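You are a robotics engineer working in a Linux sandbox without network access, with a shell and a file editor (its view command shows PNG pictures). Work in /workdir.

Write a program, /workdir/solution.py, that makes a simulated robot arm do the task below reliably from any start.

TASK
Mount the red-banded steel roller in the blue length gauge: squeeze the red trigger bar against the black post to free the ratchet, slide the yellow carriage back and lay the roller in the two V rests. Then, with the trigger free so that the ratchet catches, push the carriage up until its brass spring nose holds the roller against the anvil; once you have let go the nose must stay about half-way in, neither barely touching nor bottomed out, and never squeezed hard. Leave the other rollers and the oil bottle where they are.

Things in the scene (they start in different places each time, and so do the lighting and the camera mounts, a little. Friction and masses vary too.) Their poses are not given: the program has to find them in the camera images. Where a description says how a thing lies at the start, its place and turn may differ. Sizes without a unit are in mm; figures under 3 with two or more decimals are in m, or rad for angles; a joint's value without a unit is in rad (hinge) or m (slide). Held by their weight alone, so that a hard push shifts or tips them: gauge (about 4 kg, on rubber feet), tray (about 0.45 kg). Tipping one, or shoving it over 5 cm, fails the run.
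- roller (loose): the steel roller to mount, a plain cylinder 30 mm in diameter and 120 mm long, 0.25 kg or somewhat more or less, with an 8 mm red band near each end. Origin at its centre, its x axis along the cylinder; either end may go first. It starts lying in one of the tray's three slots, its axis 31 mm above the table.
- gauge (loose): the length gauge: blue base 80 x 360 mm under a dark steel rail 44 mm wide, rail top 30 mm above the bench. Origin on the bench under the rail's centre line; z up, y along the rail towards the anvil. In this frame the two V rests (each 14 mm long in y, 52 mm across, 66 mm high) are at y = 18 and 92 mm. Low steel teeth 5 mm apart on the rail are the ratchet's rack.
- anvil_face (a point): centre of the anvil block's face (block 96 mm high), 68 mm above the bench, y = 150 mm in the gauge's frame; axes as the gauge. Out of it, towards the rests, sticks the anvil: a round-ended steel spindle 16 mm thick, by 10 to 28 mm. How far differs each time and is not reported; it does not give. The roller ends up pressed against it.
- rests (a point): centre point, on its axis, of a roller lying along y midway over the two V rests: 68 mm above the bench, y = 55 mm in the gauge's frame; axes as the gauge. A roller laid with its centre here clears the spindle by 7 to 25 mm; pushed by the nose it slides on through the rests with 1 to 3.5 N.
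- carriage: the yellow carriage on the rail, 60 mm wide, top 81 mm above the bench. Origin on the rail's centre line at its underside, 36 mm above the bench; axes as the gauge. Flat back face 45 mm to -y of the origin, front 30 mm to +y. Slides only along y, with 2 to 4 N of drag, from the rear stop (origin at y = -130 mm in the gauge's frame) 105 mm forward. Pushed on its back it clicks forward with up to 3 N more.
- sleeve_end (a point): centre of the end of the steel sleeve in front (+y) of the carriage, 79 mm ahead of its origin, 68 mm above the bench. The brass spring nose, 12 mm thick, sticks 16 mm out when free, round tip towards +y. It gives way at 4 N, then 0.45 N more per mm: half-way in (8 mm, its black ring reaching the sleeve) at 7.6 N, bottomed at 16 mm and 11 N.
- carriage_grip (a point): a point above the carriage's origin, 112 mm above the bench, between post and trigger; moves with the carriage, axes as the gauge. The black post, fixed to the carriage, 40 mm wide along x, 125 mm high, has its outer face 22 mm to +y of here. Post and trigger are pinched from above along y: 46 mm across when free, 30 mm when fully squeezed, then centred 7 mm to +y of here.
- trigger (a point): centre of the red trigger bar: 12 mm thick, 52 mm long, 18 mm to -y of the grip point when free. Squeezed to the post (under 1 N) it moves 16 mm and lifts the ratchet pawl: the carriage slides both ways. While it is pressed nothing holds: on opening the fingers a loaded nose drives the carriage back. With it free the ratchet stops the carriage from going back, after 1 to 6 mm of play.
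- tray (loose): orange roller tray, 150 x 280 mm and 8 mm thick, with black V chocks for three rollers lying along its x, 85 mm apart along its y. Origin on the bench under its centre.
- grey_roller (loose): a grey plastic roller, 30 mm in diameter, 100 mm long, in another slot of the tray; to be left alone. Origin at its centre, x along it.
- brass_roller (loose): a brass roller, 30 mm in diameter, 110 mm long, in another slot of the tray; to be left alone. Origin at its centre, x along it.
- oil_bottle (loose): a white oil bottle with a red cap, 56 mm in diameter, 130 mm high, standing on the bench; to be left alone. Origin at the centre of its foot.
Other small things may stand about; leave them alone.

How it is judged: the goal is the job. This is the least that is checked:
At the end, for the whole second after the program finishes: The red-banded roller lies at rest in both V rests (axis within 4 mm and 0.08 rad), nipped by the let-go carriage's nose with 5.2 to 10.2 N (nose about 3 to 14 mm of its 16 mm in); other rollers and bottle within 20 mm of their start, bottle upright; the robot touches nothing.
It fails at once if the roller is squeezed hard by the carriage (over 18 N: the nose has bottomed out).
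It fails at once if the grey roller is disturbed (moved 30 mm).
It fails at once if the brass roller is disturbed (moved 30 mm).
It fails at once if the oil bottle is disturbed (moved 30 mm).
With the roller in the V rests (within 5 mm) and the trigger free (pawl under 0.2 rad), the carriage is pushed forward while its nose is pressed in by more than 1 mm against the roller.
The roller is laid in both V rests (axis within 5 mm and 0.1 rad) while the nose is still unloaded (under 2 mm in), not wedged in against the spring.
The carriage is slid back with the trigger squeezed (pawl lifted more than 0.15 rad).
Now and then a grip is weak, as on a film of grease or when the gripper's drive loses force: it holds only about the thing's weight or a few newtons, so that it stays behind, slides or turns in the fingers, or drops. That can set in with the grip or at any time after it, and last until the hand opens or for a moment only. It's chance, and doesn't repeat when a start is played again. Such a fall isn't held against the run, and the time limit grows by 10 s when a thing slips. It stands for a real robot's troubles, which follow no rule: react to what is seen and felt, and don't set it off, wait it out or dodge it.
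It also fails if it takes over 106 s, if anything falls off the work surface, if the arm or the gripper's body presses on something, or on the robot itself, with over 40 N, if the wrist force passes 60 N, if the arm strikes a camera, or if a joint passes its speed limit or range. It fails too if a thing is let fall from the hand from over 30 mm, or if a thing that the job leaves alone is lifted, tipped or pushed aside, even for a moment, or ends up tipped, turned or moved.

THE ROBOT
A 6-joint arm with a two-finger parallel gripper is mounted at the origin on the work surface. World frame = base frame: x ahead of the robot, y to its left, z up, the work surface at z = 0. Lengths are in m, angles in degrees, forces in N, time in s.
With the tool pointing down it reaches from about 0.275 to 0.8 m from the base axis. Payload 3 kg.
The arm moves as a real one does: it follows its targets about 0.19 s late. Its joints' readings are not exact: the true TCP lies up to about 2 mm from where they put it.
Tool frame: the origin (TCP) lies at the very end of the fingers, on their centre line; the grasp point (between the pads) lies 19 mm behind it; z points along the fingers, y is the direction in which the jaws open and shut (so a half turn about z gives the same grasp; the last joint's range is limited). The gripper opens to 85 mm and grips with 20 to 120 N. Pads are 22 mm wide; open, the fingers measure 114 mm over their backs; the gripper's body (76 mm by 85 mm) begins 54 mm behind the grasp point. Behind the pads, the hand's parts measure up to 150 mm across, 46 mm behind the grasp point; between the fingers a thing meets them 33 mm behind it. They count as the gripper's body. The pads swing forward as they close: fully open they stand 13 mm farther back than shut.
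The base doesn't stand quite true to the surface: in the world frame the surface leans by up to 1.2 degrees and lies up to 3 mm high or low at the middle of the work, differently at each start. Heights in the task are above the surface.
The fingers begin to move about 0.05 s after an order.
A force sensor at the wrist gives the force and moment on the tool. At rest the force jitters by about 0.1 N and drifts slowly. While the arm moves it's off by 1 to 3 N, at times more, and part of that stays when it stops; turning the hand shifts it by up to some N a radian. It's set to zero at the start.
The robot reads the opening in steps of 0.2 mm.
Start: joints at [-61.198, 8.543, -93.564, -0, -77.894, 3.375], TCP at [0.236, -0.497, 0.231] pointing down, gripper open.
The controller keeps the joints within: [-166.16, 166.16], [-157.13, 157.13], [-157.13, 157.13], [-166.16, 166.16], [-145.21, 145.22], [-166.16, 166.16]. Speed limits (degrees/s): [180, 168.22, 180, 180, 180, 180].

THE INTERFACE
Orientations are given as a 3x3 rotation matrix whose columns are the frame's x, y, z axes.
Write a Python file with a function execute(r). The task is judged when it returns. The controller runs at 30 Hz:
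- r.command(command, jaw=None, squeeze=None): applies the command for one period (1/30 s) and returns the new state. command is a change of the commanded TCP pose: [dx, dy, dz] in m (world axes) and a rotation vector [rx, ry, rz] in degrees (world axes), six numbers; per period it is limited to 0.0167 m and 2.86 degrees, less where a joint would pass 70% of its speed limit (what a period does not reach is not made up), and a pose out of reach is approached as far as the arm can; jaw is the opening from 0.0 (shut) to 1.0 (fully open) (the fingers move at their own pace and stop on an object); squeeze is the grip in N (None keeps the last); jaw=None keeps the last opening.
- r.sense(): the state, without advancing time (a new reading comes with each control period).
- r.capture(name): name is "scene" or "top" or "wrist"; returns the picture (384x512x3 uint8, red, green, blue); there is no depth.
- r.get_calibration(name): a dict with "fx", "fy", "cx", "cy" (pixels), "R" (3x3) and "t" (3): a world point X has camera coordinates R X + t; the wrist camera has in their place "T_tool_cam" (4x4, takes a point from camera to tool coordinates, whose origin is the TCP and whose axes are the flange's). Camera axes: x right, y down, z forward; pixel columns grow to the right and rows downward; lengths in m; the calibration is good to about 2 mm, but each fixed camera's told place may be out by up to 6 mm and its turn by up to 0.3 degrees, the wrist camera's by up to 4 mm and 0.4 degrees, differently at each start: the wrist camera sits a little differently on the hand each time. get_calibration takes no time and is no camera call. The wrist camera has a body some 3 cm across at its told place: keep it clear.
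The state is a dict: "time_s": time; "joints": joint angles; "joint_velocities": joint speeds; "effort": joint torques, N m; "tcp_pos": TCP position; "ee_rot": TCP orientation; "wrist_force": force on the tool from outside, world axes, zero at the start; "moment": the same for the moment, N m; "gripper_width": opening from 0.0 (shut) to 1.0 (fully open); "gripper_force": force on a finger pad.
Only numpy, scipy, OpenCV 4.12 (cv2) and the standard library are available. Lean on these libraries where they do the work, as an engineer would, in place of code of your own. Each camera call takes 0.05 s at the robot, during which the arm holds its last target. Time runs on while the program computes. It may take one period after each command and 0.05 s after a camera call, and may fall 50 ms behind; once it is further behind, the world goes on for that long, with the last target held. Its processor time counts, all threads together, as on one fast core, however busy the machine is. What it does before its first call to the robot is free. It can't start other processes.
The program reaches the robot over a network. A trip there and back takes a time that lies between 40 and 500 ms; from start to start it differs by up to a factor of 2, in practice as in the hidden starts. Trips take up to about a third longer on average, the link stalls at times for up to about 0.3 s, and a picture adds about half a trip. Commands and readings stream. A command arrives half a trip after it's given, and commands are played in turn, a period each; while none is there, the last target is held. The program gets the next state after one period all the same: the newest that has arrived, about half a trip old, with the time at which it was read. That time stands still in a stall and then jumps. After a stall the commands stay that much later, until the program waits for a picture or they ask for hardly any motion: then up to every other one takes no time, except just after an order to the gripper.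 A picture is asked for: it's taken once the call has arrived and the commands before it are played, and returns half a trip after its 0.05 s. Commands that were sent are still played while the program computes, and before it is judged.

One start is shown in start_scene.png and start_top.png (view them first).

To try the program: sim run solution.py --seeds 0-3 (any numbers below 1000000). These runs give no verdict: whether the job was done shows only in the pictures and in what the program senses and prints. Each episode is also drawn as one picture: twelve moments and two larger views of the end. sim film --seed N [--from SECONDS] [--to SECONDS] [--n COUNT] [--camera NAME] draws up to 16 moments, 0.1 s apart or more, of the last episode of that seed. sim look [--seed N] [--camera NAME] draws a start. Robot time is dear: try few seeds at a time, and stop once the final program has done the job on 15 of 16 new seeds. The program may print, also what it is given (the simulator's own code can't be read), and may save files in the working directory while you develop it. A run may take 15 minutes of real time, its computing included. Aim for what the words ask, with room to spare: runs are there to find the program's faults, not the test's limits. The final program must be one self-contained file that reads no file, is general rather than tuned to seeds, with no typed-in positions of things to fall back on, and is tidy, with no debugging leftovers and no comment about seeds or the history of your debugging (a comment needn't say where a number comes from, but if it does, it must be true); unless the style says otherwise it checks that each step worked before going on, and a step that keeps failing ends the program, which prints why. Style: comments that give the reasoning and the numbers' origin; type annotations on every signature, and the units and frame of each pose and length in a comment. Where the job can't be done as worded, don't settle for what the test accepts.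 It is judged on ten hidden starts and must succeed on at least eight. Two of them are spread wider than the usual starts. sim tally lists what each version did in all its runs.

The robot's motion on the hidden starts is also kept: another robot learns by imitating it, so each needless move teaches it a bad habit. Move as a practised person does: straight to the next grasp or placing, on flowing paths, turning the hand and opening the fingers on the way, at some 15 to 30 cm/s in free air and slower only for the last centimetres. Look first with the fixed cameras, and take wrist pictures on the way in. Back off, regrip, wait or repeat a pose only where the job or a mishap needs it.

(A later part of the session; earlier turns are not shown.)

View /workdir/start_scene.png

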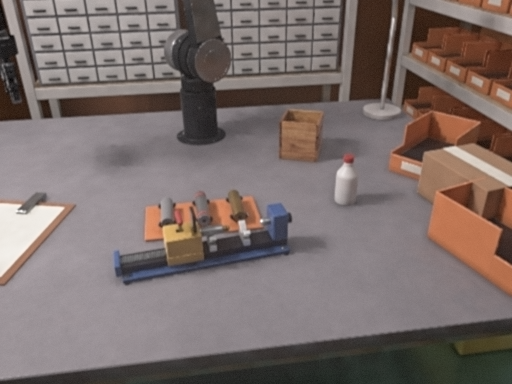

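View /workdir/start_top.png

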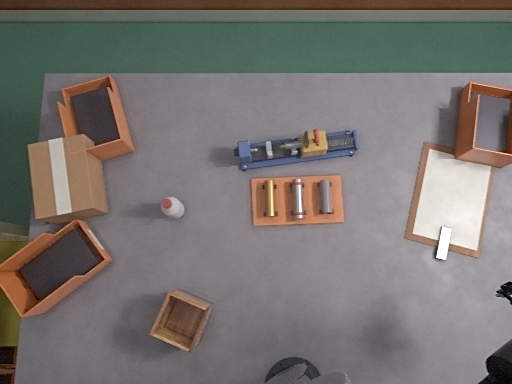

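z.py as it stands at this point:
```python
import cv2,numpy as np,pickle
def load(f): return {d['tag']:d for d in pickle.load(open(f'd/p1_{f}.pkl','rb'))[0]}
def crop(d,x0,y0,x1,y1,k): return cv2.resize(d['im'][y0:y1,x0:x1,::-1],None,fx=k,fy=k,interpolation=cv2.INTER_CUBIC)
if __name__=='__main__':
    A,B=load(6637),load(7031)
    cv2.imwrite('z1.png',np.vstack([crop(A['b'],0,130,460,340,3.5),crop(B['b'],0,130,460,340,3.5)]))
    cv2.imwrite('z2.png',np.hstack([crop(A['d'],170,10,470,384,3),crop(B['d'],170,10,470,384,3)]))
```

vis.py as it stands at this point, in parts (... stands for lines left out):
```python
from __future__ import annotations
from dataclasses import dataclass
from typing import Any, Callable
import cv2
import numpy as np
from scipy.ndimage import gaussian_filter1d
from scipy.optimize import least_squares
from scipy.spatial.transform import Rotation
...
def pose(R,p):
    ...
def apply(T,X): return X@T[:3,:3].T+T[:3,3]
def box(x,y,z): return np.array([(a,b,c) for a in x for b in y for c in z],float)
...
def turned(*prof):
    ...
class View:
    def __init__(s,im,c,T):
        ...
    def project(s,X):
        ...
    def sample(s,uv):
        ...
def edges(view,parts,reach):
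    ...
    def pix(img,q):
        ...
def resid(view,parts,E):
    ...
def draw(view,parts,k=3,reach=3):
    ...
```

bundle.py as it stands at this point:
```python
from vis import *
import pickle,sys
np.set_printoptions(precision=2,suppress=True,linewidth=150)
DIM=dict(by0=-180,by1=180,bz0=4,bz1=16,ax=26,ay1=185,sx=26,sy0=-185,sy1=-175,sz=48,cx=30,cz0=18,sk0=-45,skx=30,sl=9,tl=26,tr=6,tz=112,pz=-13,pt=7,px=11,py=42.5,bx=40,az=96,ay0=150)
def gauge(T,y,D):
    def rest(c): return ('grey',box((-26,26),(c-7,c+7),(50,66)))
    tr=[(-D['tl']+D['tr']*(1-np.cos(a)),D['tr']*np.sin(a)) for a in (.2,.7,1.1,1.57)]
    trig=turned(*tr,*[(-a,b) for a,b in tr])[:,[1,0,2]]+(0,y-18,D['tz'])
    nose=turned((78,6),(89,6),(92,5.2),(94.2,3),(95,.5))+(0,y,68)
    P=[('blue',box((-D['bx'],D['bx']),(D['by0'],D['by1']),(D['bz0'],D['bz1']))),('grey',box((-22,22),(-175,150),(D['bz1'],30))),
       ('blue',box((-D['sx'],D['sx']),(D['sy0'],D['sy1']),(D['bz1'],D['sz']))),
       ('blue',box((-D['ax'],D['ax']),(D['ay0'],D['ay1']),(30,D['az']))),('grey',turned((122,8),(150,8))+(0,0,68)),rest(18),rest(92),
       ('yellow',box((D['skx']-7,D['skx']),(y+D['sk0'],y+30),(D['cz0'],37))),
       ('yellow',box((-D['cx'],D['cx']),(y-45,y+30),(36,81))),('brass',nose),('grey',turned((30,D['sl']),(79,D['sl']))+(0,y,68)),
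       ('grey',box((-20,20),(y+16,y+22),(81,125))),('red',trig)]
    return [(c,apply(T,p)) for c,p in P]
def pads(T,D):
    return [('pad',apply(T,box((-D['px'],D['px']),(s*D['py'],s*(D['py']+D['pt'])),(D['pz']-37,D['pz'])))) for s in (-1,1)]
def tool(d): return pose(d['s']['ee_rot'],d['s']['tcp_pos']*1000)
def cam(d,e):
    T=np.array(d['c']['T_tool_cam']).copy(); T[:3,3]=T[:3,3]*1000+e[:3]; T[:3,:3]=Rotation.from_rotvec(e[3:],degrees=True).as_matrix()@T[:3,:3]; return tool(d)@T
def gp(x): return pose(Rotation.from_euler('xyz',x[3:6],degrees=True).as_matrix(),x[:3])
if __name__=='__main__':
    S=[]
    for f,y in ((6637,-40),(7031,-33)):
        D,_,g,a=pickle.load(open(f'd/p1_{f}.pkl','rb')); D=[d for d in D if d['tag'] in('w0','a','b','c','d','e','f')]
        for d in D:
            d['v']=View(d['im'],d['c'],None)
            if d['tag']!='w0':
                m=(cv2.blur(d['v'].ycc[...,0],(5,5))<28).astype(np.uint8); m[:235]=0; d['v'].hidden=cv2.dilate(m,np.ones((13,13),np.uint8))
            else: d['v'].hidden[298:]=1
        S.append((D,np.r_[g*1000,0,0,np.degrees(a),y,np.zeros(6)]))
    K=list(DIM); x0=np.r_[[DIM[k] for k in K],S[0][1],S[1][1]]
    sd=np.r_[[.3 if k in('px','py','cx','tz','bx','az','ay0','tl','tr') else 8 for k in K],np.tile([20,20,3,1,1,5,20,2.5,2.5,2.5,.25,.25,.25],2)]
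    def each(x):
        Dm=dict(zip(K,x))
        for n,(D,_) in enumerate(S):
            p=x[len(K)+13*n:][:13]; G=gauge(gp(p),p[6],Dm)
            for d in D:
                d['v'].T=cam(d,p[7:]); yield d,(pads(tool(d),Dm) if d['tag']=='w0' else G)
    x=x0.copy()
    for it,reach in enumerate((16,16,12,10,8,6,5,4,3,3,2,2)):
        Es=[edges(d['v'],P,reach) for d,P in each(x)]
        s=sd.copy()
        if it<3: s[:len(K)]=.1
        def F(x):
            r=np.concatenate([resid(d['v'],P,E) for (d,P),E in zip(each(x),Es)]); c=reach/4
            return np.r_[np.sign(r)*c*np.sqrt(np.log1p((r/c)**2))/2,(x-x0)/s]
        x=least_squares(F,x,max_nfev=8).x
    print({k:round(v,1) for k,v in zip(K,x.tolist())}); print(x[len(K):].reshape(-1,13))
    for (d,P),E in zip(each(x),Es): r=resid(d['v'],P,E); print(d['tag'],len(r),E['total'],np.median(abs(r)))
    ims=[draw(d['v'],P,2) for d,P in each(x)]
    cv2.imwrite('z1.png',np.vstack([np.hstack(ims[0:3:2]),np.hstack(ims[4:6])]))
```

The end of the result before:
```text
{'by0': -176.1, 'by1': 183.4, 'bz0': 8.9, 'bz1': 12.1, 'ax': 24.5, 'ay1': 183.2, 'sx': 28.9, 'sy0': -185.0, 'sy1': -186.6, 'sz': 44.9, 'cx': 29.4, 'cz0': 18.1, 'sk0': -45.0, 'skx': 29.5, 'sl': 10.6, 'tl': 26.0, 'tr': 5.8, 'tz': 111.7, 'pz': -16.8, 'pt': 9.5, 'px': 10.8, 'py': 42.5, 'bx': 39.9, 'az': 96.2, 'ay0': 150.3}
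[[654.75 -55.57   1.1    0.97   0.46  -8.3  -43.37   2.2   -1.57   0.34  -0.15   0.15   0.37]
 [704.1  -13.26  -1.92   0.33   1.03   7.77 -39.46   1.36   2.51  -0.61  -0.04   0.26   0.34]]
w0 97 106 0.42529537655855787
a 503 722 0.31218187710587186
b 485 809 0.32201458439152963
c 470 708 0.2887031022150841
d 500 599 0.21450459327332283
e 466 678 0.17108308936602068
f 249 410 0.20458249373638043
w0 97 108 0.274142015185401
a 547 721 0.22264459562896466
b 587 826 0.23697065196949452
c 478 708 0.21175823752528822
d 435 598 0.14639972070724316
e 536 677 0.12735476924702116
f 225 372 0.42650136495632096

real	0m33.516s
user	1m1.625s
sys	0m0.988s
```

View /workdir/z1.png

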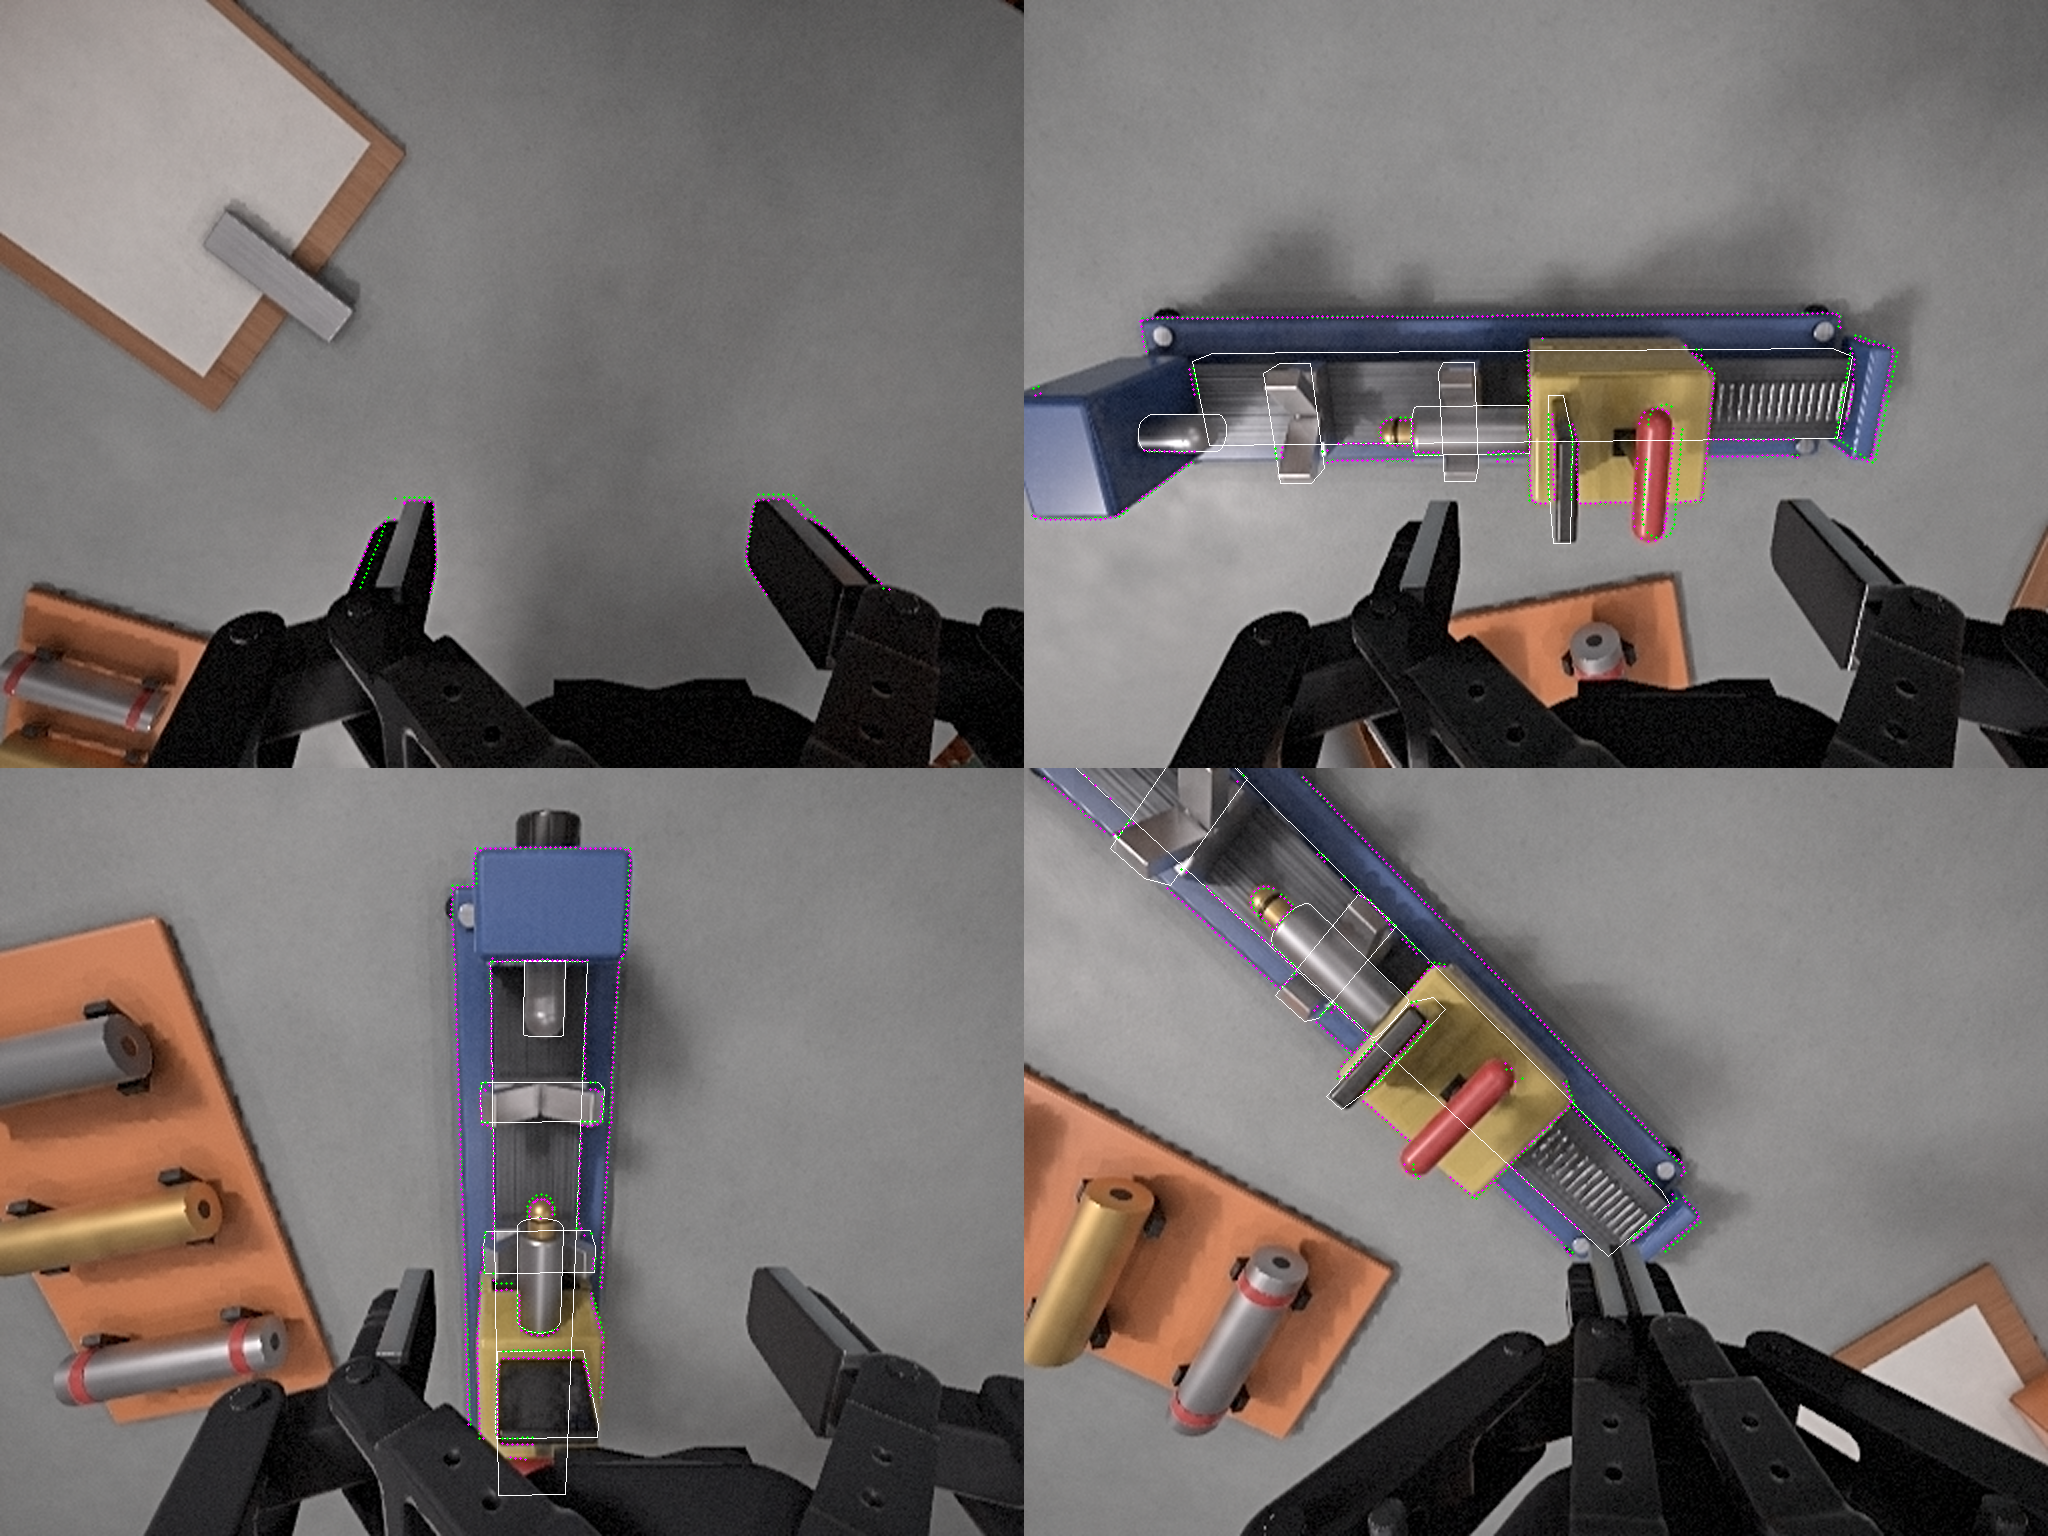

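```bash
cd /workdir; python3 - <<'E'
s=open('vis.py').read()
s=s.replace("def box(x,y,z): return np.array([(a,b,c) for a in x for b in y for c in z],float)",
'''def box(x,y,z,bevel=0.):
    C=np.array([(a,b,c) for a in x for b in y for c in z],float)
    if not bevel: return C
    inw=np.sign(C.mean(0)-C)*bevel
    return np.vstack([C+inw*(1-e) for e in np.eye(3)])''')
open('vis.py','w').write(s)
s=open('bundle.py').read()
a=s.index('DIM='); b=s.index('def tool')
s=s[:a]+'''DIM=dict(by0=-176,by1=184,bz0=5,bz1=14,ax=25,ay1=184,sx=29,sy0=-185,sy1=-177,sz=45,cx=30,cz0=18,sk0=-45,skx=30,sl=10,tl=26,tr=6,tz=112,pz=-13,pt=6.5,px=11,py=42.5,bx=40,az=96,ay0=150,
 ty=-18,nt=0,se=79,cb=1.5,ab=1.5,pb=2,po=22,pi=16,rx=22,cy0=-45,cy1=30,cz=81,nr=6,fb=13,fz=-22,fx=7)
FIX=('px','py','cx','tz','bx','az','ay0','pz','cy0','cy1','cz')
def gauge(T,y,D):
    def rest(c): return ('grey',box((-26,26),(c-7,c+7),(50,66)))
    tr=[(-D['tl']+D['tr']*(1-np.cos(a)),D['tr']*np.sin(a)) for a in (.2,.7,1.1,1.57)]
    trig=turned(*tr,*[(-a,b) for a,b in tr])[:,[1,0,2]]+(0,y+D['ty'],D['tz'])
    nose=turned((78,6),(89,6),(92,5.2),(94.2,3),(95,.5))*(D['nr']/6,1,D['nr']/6)+(0,y+D['nt'],68)
    P=[('blue',box((-D['bx'],D['bx']),(D['by0'],D['by1']),(D['bz0'],D['bz1']))),('grey',box((-D['rx'],D['rx']),(D['sy1'],150),(D['bz1'],30))),
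       ('blue',box((-D['sx'],D['sx']),(D['sy0'],D['sy1']),(D['bz1'],D['sz']))),
       ('blue',box((-D['ax'],D['ax']),(D['ay0'],D['ay1']),(20,D['az']),D['ab'])),('grey',turned((122,8),(150,8))+(0,0,68)),rest(18),rest(92),
       ('yellow',box((D['skx']-7,D['skx']),(y+D['sk0'],y+30),(D['cz0'],39))),
       ('yellow',box((-D['cx'],D['cx']),(y+D['cy0'],y+D['cy1']),(36,D['cz']),D['cb'])),('brass',nose),('grey',turned((30,D['sl']),(D['se'],D['sl']))+(0,y,68)),
       ('grey',box((-20,20),(y+D['pi'],y+D['po']),(81,125))),('red',trig)]
    return [(c,apply(T,p)) for c,p in P]
def pads(T,D):
    P=[]
    for s in (-1,1):
        P.append(('pad',box((-D['fx'],D['fx']),(s*45,s*(D['py']+D['fb'])),(-50,D['fz']))))
        y=(s*D['py'],s*(D['py']+D['pt']))
        P.append(('pad',np.vstack([box((-D['px'],D['px']),y,(-50,D['pz']-D['pb'])),box((D['pb']-D['px'],D['px']-D['pb']),y,(D['pz'],))])))
    return [(c,apply(T,p)) for c,p in P]
'''+s[b:]
s=s.replace("[.3 if k in('px','py','cx','tz','bx','az','ay0','tl','tr') else 8","[.02 if k in FIX else 4")
s=s.replace("(16,16,12,10,8,6,5,4,3,3,2,2)","(16,12,8,6,5,4,3,3,2)")
s=s.replace("ims=[draw(d['v'],P,2) for d,P in each(x)]","ims=[draw(d['v'],P,4) for d,P in each(x)]").replace("np.vstack([np.hstack(ims[0:3:2]),np.hstack(ims[4:6])])","np.vstack([ims[0][960:1250,:1900],ims[7][960:1250,:1900],ims[2][560:1150,:1900],ims[9][520:1100,:1900]])")
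open('bundle.py','w').write(s)
E
export OMP_NUM_THREADS=1; time python3 bundle.py
```

View /workdir/z1.png

```text
{'by0': -175.1, 'by1': 184.5, 'bz0': 6.5, 'bz1': 9.2, 'ax': 25.2, 'ay1': 183.7, 'sx': 29.3, 'sy0': -185.8, 'sy1': -182.4, 'sz': 44.0, 'cx': 30.0, 'cz0': 17.9, 'sk0': -45.4, 'skx': 29.9, 'sl': 9.6, 'tl': 25.6, 'tr': 5.6, 'tz': 112.0, 'pz': -13.0, 'pt': 6.5, 'px': 11.0, 'py': 42.5, 'bx': 40.0, 'az': 96.0, 'ay0': 150.0, 'ty': -14.1, 'nt': -0.6, 'se': 78.5, 'cb': 3.9, 'ab': 2.6, 'pb': 3.7, 'po': 20.6, 'pi': 14.6, 'rx': 21.3, 'cy0': -45.0, 'cy1': 30.0, 'cz': 81.0, 'nr': 5.4, 'fb': 13.4, 'fz': -21.2, 'fx': 6.7}
[[654.73 -56.42   0.85   0.59   0.45  -8.23 -42.93   1.82  -1.71   3.25  -0.19   0.24   0.34]
 [704.17 -14.03  -2.07   0.12   1.19   7.8  -39.31   1.19   2.44   2.55  -0.05   0.27   0.33]]
w0 103 104 0.18417551828128137
a 521 714 0.2955667469081939
b 538 809 0.38517473099605826
c 498 700 0.18124730254927818
d 511 605 0.4274522761289997
e 535 660 0.1746637829365536
f 233 404 0.13060155673620283
w0 105 105 0.2183159580134455
a 542 703 0.16041811454412314
b 591 832 0.21696107529353062
c 484 705 0.278047887284843
d 442 579 0.12085564826552973
e 549 685 0.1949596477045109
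f 224 370 0.147586588305606

real	0m31.265s
user	0m30.335s
sys	0m2.034s
```

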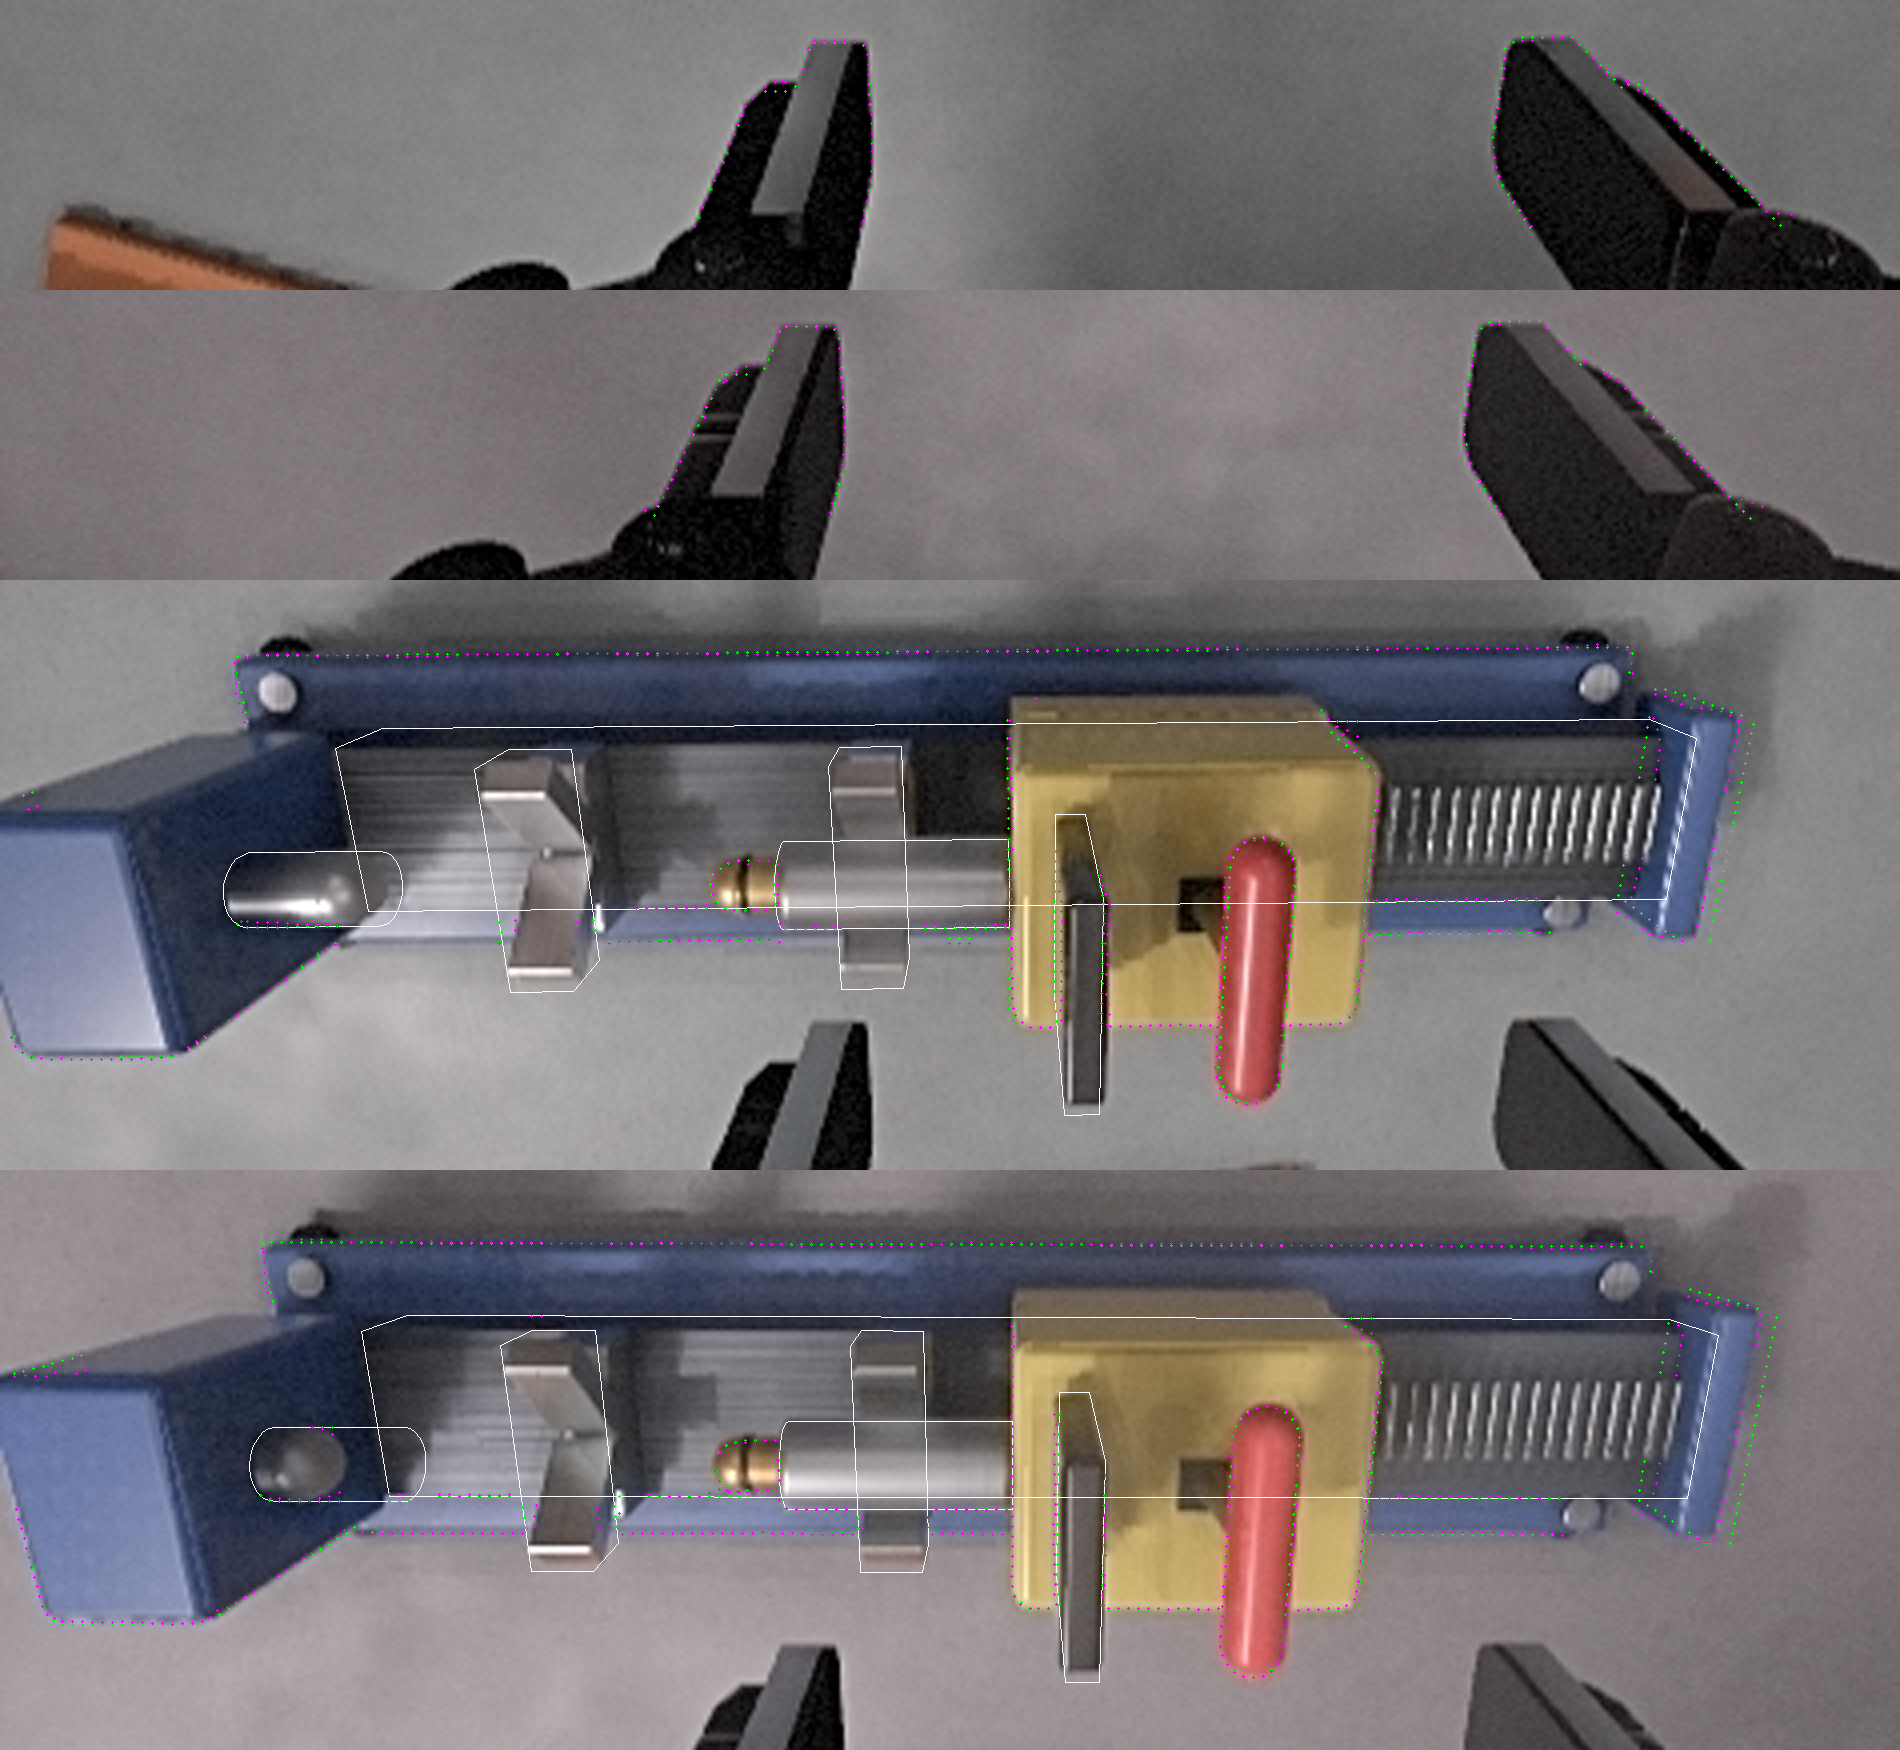

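```bash
cd /workdir; cat > t1.py <<'E'
from z import *
A,B=load(6637),load(7031)
rows=[]
for i in range(1,9):
    im=cv2.imread(f'pics/look_{i}.png')[130:290,190:370]; f=im.astype(float); red=f[...,2]-2.5*f[...,1]+1.5*f[...,0]
    rows.append(np.vstack([im,cv2.cvtColor(np.clip(60+red*2.5,0,255).astype(np.uint8),cv2.COLOR_GRAY2BGR)]))
a=cv2.resize(np.vstack([np.hstack(rows[:4]),np.hstack(rows[4:])]),None,fx=2.5,fy=2.5,interpolation=cv2.INTER_CUBIC)
b=np.hstack([crop(A['f'],150,130,450,300,3),crop(B['f'],100,130,400,300,3)])
cv2.imwrite('z1.png',np.vstack([a,b]))
E
python3 t1.py
```

View /workdir/z1.png

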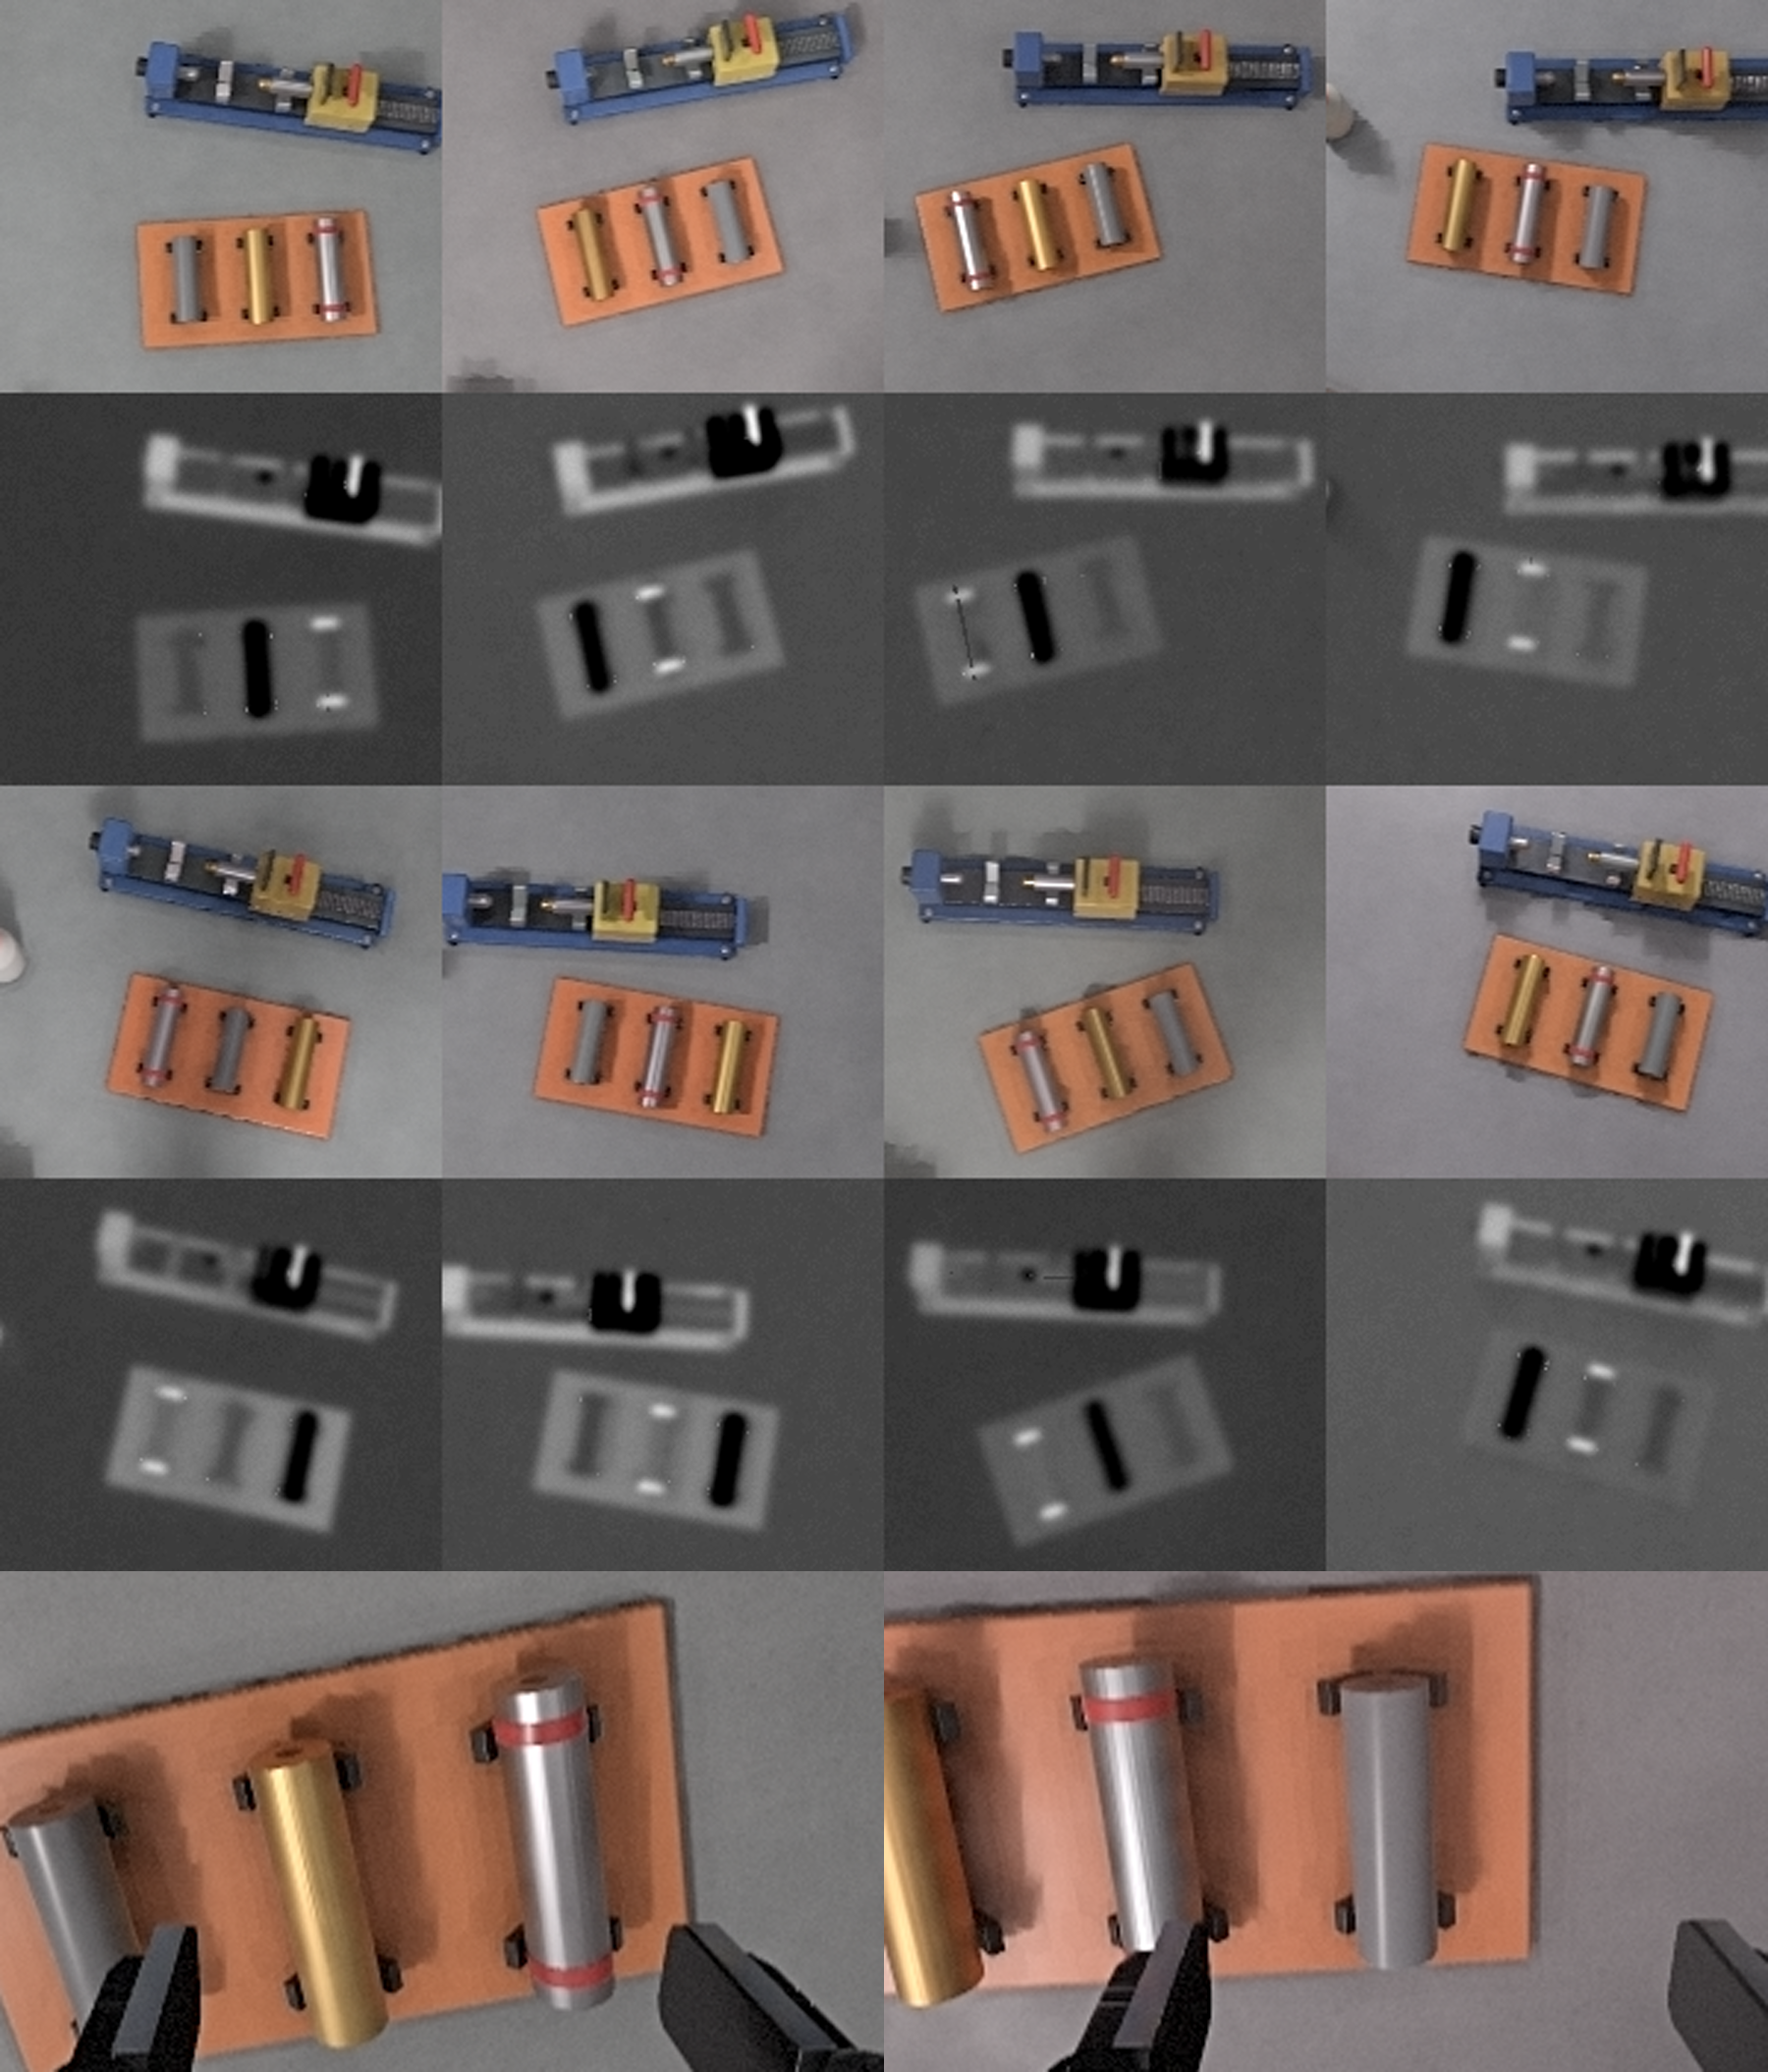

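```bash
cd /workdir; cat > t2.py <<'E'
from bundle import *
from z import load
P={6637:([1.82,-1.71,3.25,-0.19,0.24,0.34],[654.73,-56.42,0.85,0.59,0.45,-8.23]),7031:([1.19,2.44,2.55,-0.05,0.27,0.33],[704.17,-14.03,-2.07,0.12,1.19,7.8])}
def back(v,uv,z):
    d=v.T[:3,:3]@np.r_[(np.array(uv)-v.c)/v.f,1]; return v.T[:3,3]+d*(z-v.T[2,3])/d[2]
for f,init,tags in ((6637,((333,182),(344,266)),'fde'),(7031,None,'fd')):
    D=load(f); V={t:View(D[t]['im'],D[t]['c'],cam(D[t],np.array(P[f][0]))) for t in tags}
    for v in V.values():
        m=(cv2.blur(v.ycc[...,0],(5,5))<28).astype(np.uint8); m[:235]=0; v.hidden=cv2.dilate(m,np.ones((13,13),np.uint8))
    if init: a,b=[back(V['f'],q,42) for q in init]
    else: a,b=back(V['d'],(102,166),42),back(V['d'],(2,168),42)
    x=np.r_[(a+b)[:2]/2,31,0,np.degrees(np.arctan2(*(a-b)[1::-1]))-90,42,50,15]; x0=x.copy()
    def model(x,v):
        T=gp(np.r_[x[:4],0,x[4]]); ys=[-60,-x[6],-x[5],x[5],x[6],60]; e=apply(np.linalg.inv(T),v.T[:3,3])[1]
        pc=[('red' if i%2 else 'grey',ys[i],ys[i+1]) for i in range(5)]
        pc.sort(key=lambda p:-max(0,p[1]-v.e,v.e-p[2]))
        return [(c,apply(T,turned((a,x[7]),(b,x[7])))) for c,a,b in pc]
    for v in V.values(): v.e=apply(np.linalg.inv(gp(np.r_[x[:4],0,x[4]])),v.T[:3,3])[1]
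    for reach in (8,5,4,3,2,2):
        Es=[edges(v,model(x,v),reach) for v in V.values()]
        def F(x):
            r=np.concatenate([resid(v,model(x,v),E) for v,E in zip(V.values(),Es)]); c=reach/4
            return np.r_[np.sign(r)*c*np.sqrt(np.log1p((r/c)**2)),(x-x0)/[9,9,9,1,9,9,9,.01]]
        x=least_squares(F,x).x
    print(x)
    if init: cv2.imwrite('z1.png',np.hstack([draw(V['f'],model(x,V['f']),5)[750:1500,1450:1950],draw(V['d'],model(x,V['d']),5)[1100:1850,50:850]]))
D,log,g,a=pickle.load(open('d/p1_6637.pkl','rb'))
for c,s in log[95:150:2]: print(round(s['time_s'],2),c*1000,s['tcp_pos']*1000,s['wrist_force'],np.abs(s['joint_velocities']).max().round(2))
for c,s in log[195:240]: print(round(s['time_s'],2),round(s['gripper_width']*85,1),s['gripper_force'])
E
python3 t2.py
```

View /workdir/z1.png

```text
[443.82 -88.71  33.15  -0.28 -86.35  41.78  50.2   15.  ]
[484.82  51.34  32.33  -0.21 -78.18  42.86  50.95  15.  ]
4.26 [658.15 -95.43 190.  ] [658.09 -95.82 190.64] [-6.14 -1.79 -0.18] 0.24
4.33 [658.15 -95.43 190.  ] [658.14 -95.78 190.62] [-6.4  -1.68 -0.41] 0.13
4.39 [658.15 -95.43 190.  ] [658.18 -95.75 190.6 ] [-6.39 -1.73 -0.33] 0.11
4.46 [658.15 -95.43 190.  ] [658.2  -95.72 190.57] [-6.33 -1.71 -0.3 ] 0.09
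4.53 [658.15 -95.43 190.  ] [658.21 -95.68 190.55] [-6.37 -1.6  -0.27] 0.1
4.59 [658.15 -95.43 190.  ] [658.23 -95.66 190.55] [-6.26 -1.71 -0.35] 0.05
4.66 [658.15 -95.43 190.  ] [658.24 -95.65 190.53] [-6.4  -1.79 -0.17] 0.05
4.72 [658.15 -95.43 190.  ] [658.24 -95.63 190.53] [-6.31 -1.72 -0.3 ] 0.05
4.79 [658.15 -95.43 190.  ] [658.25 -95.63 190.53] [-6.45 -1.83 -0.25] 0.08
4.86 [658.15 -95.43 190.  ] [658.25 -95.63 190.53] [-6.49 -1.76 -0.32] 0.1
5.21 [658.15 -95.43 189.77] [658.25 -95.62 190.53] [-6.41 -1.77 -0.31] 0.08
5.28 [658.15 -95.43 188.4 ] [658.26 -95.62 190.54] [-6.46 -1.81 -0.24] 0.09
5.34 [658.15 -95.43 185.34] [658.26 -95.62 190.53] [-6.39 -1.85 -0.16] 0.09
5.41 [658.15 -95.43 180.56] [658.25 -95.62 190.53] [-6.44 -1.69 -0.23] 0.05
5.47 [658.15 -95.43 174.4 ] [658.25 -95.62 190.48] [-6.47 -1.8  -0.15] 0.15
5.54 [658.15 -95.43 167.5 ] [658.22 -95.61 190.23] [-6.34 -1.95 -0.19] 0.54
5.61 [658.15 -95.43 160.6 ] [658.12 -95.6  189.55] [-6.44 -1.62  0.11] 1.2
5.67 [658.15 -95.43 154.44] [659.21 -95.71 188.14] [-5.96 -1.98  1.03] 7.92
5.74 [658.15 -95.43 149.66] [660.53 -95.84 183.98] [-5.75 -2.07  1.21] 10.31
5.81 [658.15 -95.43 146.6 ] [660.12 -95.8  177.16] [-5.94 -1.71  0.33] 9.87
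5.88 [658.15 -95.43 145.23] [659.18 -95.7  169.47] [-6.03 -2.39  0.2 ] 10.2
5.93 [658.15 -95.43 145.  ] [658.64 -95.66 163.08] [-5.62 -1.56  0.2 ] 9.84
6.01 [658.15 -95.43 145.  ] [658.31 -95.62 156.12] [-6.2  -1.27 -0.2 ] 7.94
6.08 [658.15 -95.43 145.  ] [658.17 -95.6  151.49] [-6.33 -1.29 -0.38] 5.77
6.14 [658.15 -95.43 145.  ] [658.11 -95.6  148.49] [-6.48 -1.78 -0.22] 3.47
6.21 [658.15 -95.43 145.  ] [658.16 -95.61 146.94] [-6.27 -2.15 -0.21] 1.88
6.28 [658.15 -95.43 145.  ] [658.26 -95.62 146.34] [-6.3  -1.92 -0.27] 1.02
6.34 [658.15 -95.43 145.  ] [658.38 -95.63 146.15] [-6.12 -1.79 -0.16] 0.53
8.16 84.9 0.0
8.19 84.9 0.0
8.22 84.9 0.0
8.54 84.9 0.0
8.57 84.9 0.0
8.61 84.9 0.0
8.64 84.9 0.0
8.68 84.9 0.0
8.7 84.9 0.0
8.74 81.6 0.0
8.78 77.2 0.0
8.81 72.8 0.0
8.84 68.2 0.0
8.88 63.6 0.0
8.91 58.8 0.0
8.94 53.8 0.0
8.97 48.8 0.0
9.01 44.0 0.0
9.04 42.6 0.0
9.07 42.5 0.0
9.11 42.5 0.0
9.43 42.5 0.0
9.46 42.5 0.0
9.49 42.5 0.0
9.53 42.5 0.0
9.56 42.5 0.0
9.59 42.5 0.0
9.62 39.0 0.0
9.66 34.2 0.0
9.69 29.2 0.0
9.72 24.4 0.0
9.76 19.4 0.0
9.79 14.4 0.0
9.82 9.4 0.0
9.86 4.4 0.0
9.89 0.6 0.0
9.93 0.0 0.0
9.96 0.0 0.0
9.98 0.0 0.0
10.32 0.0 0.0
10.35 0.0 0.0
10.38 0.0 0.0
10.42 0.0 0.0
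10.45 0.0 0.0
10.48 0.0 0.0
```

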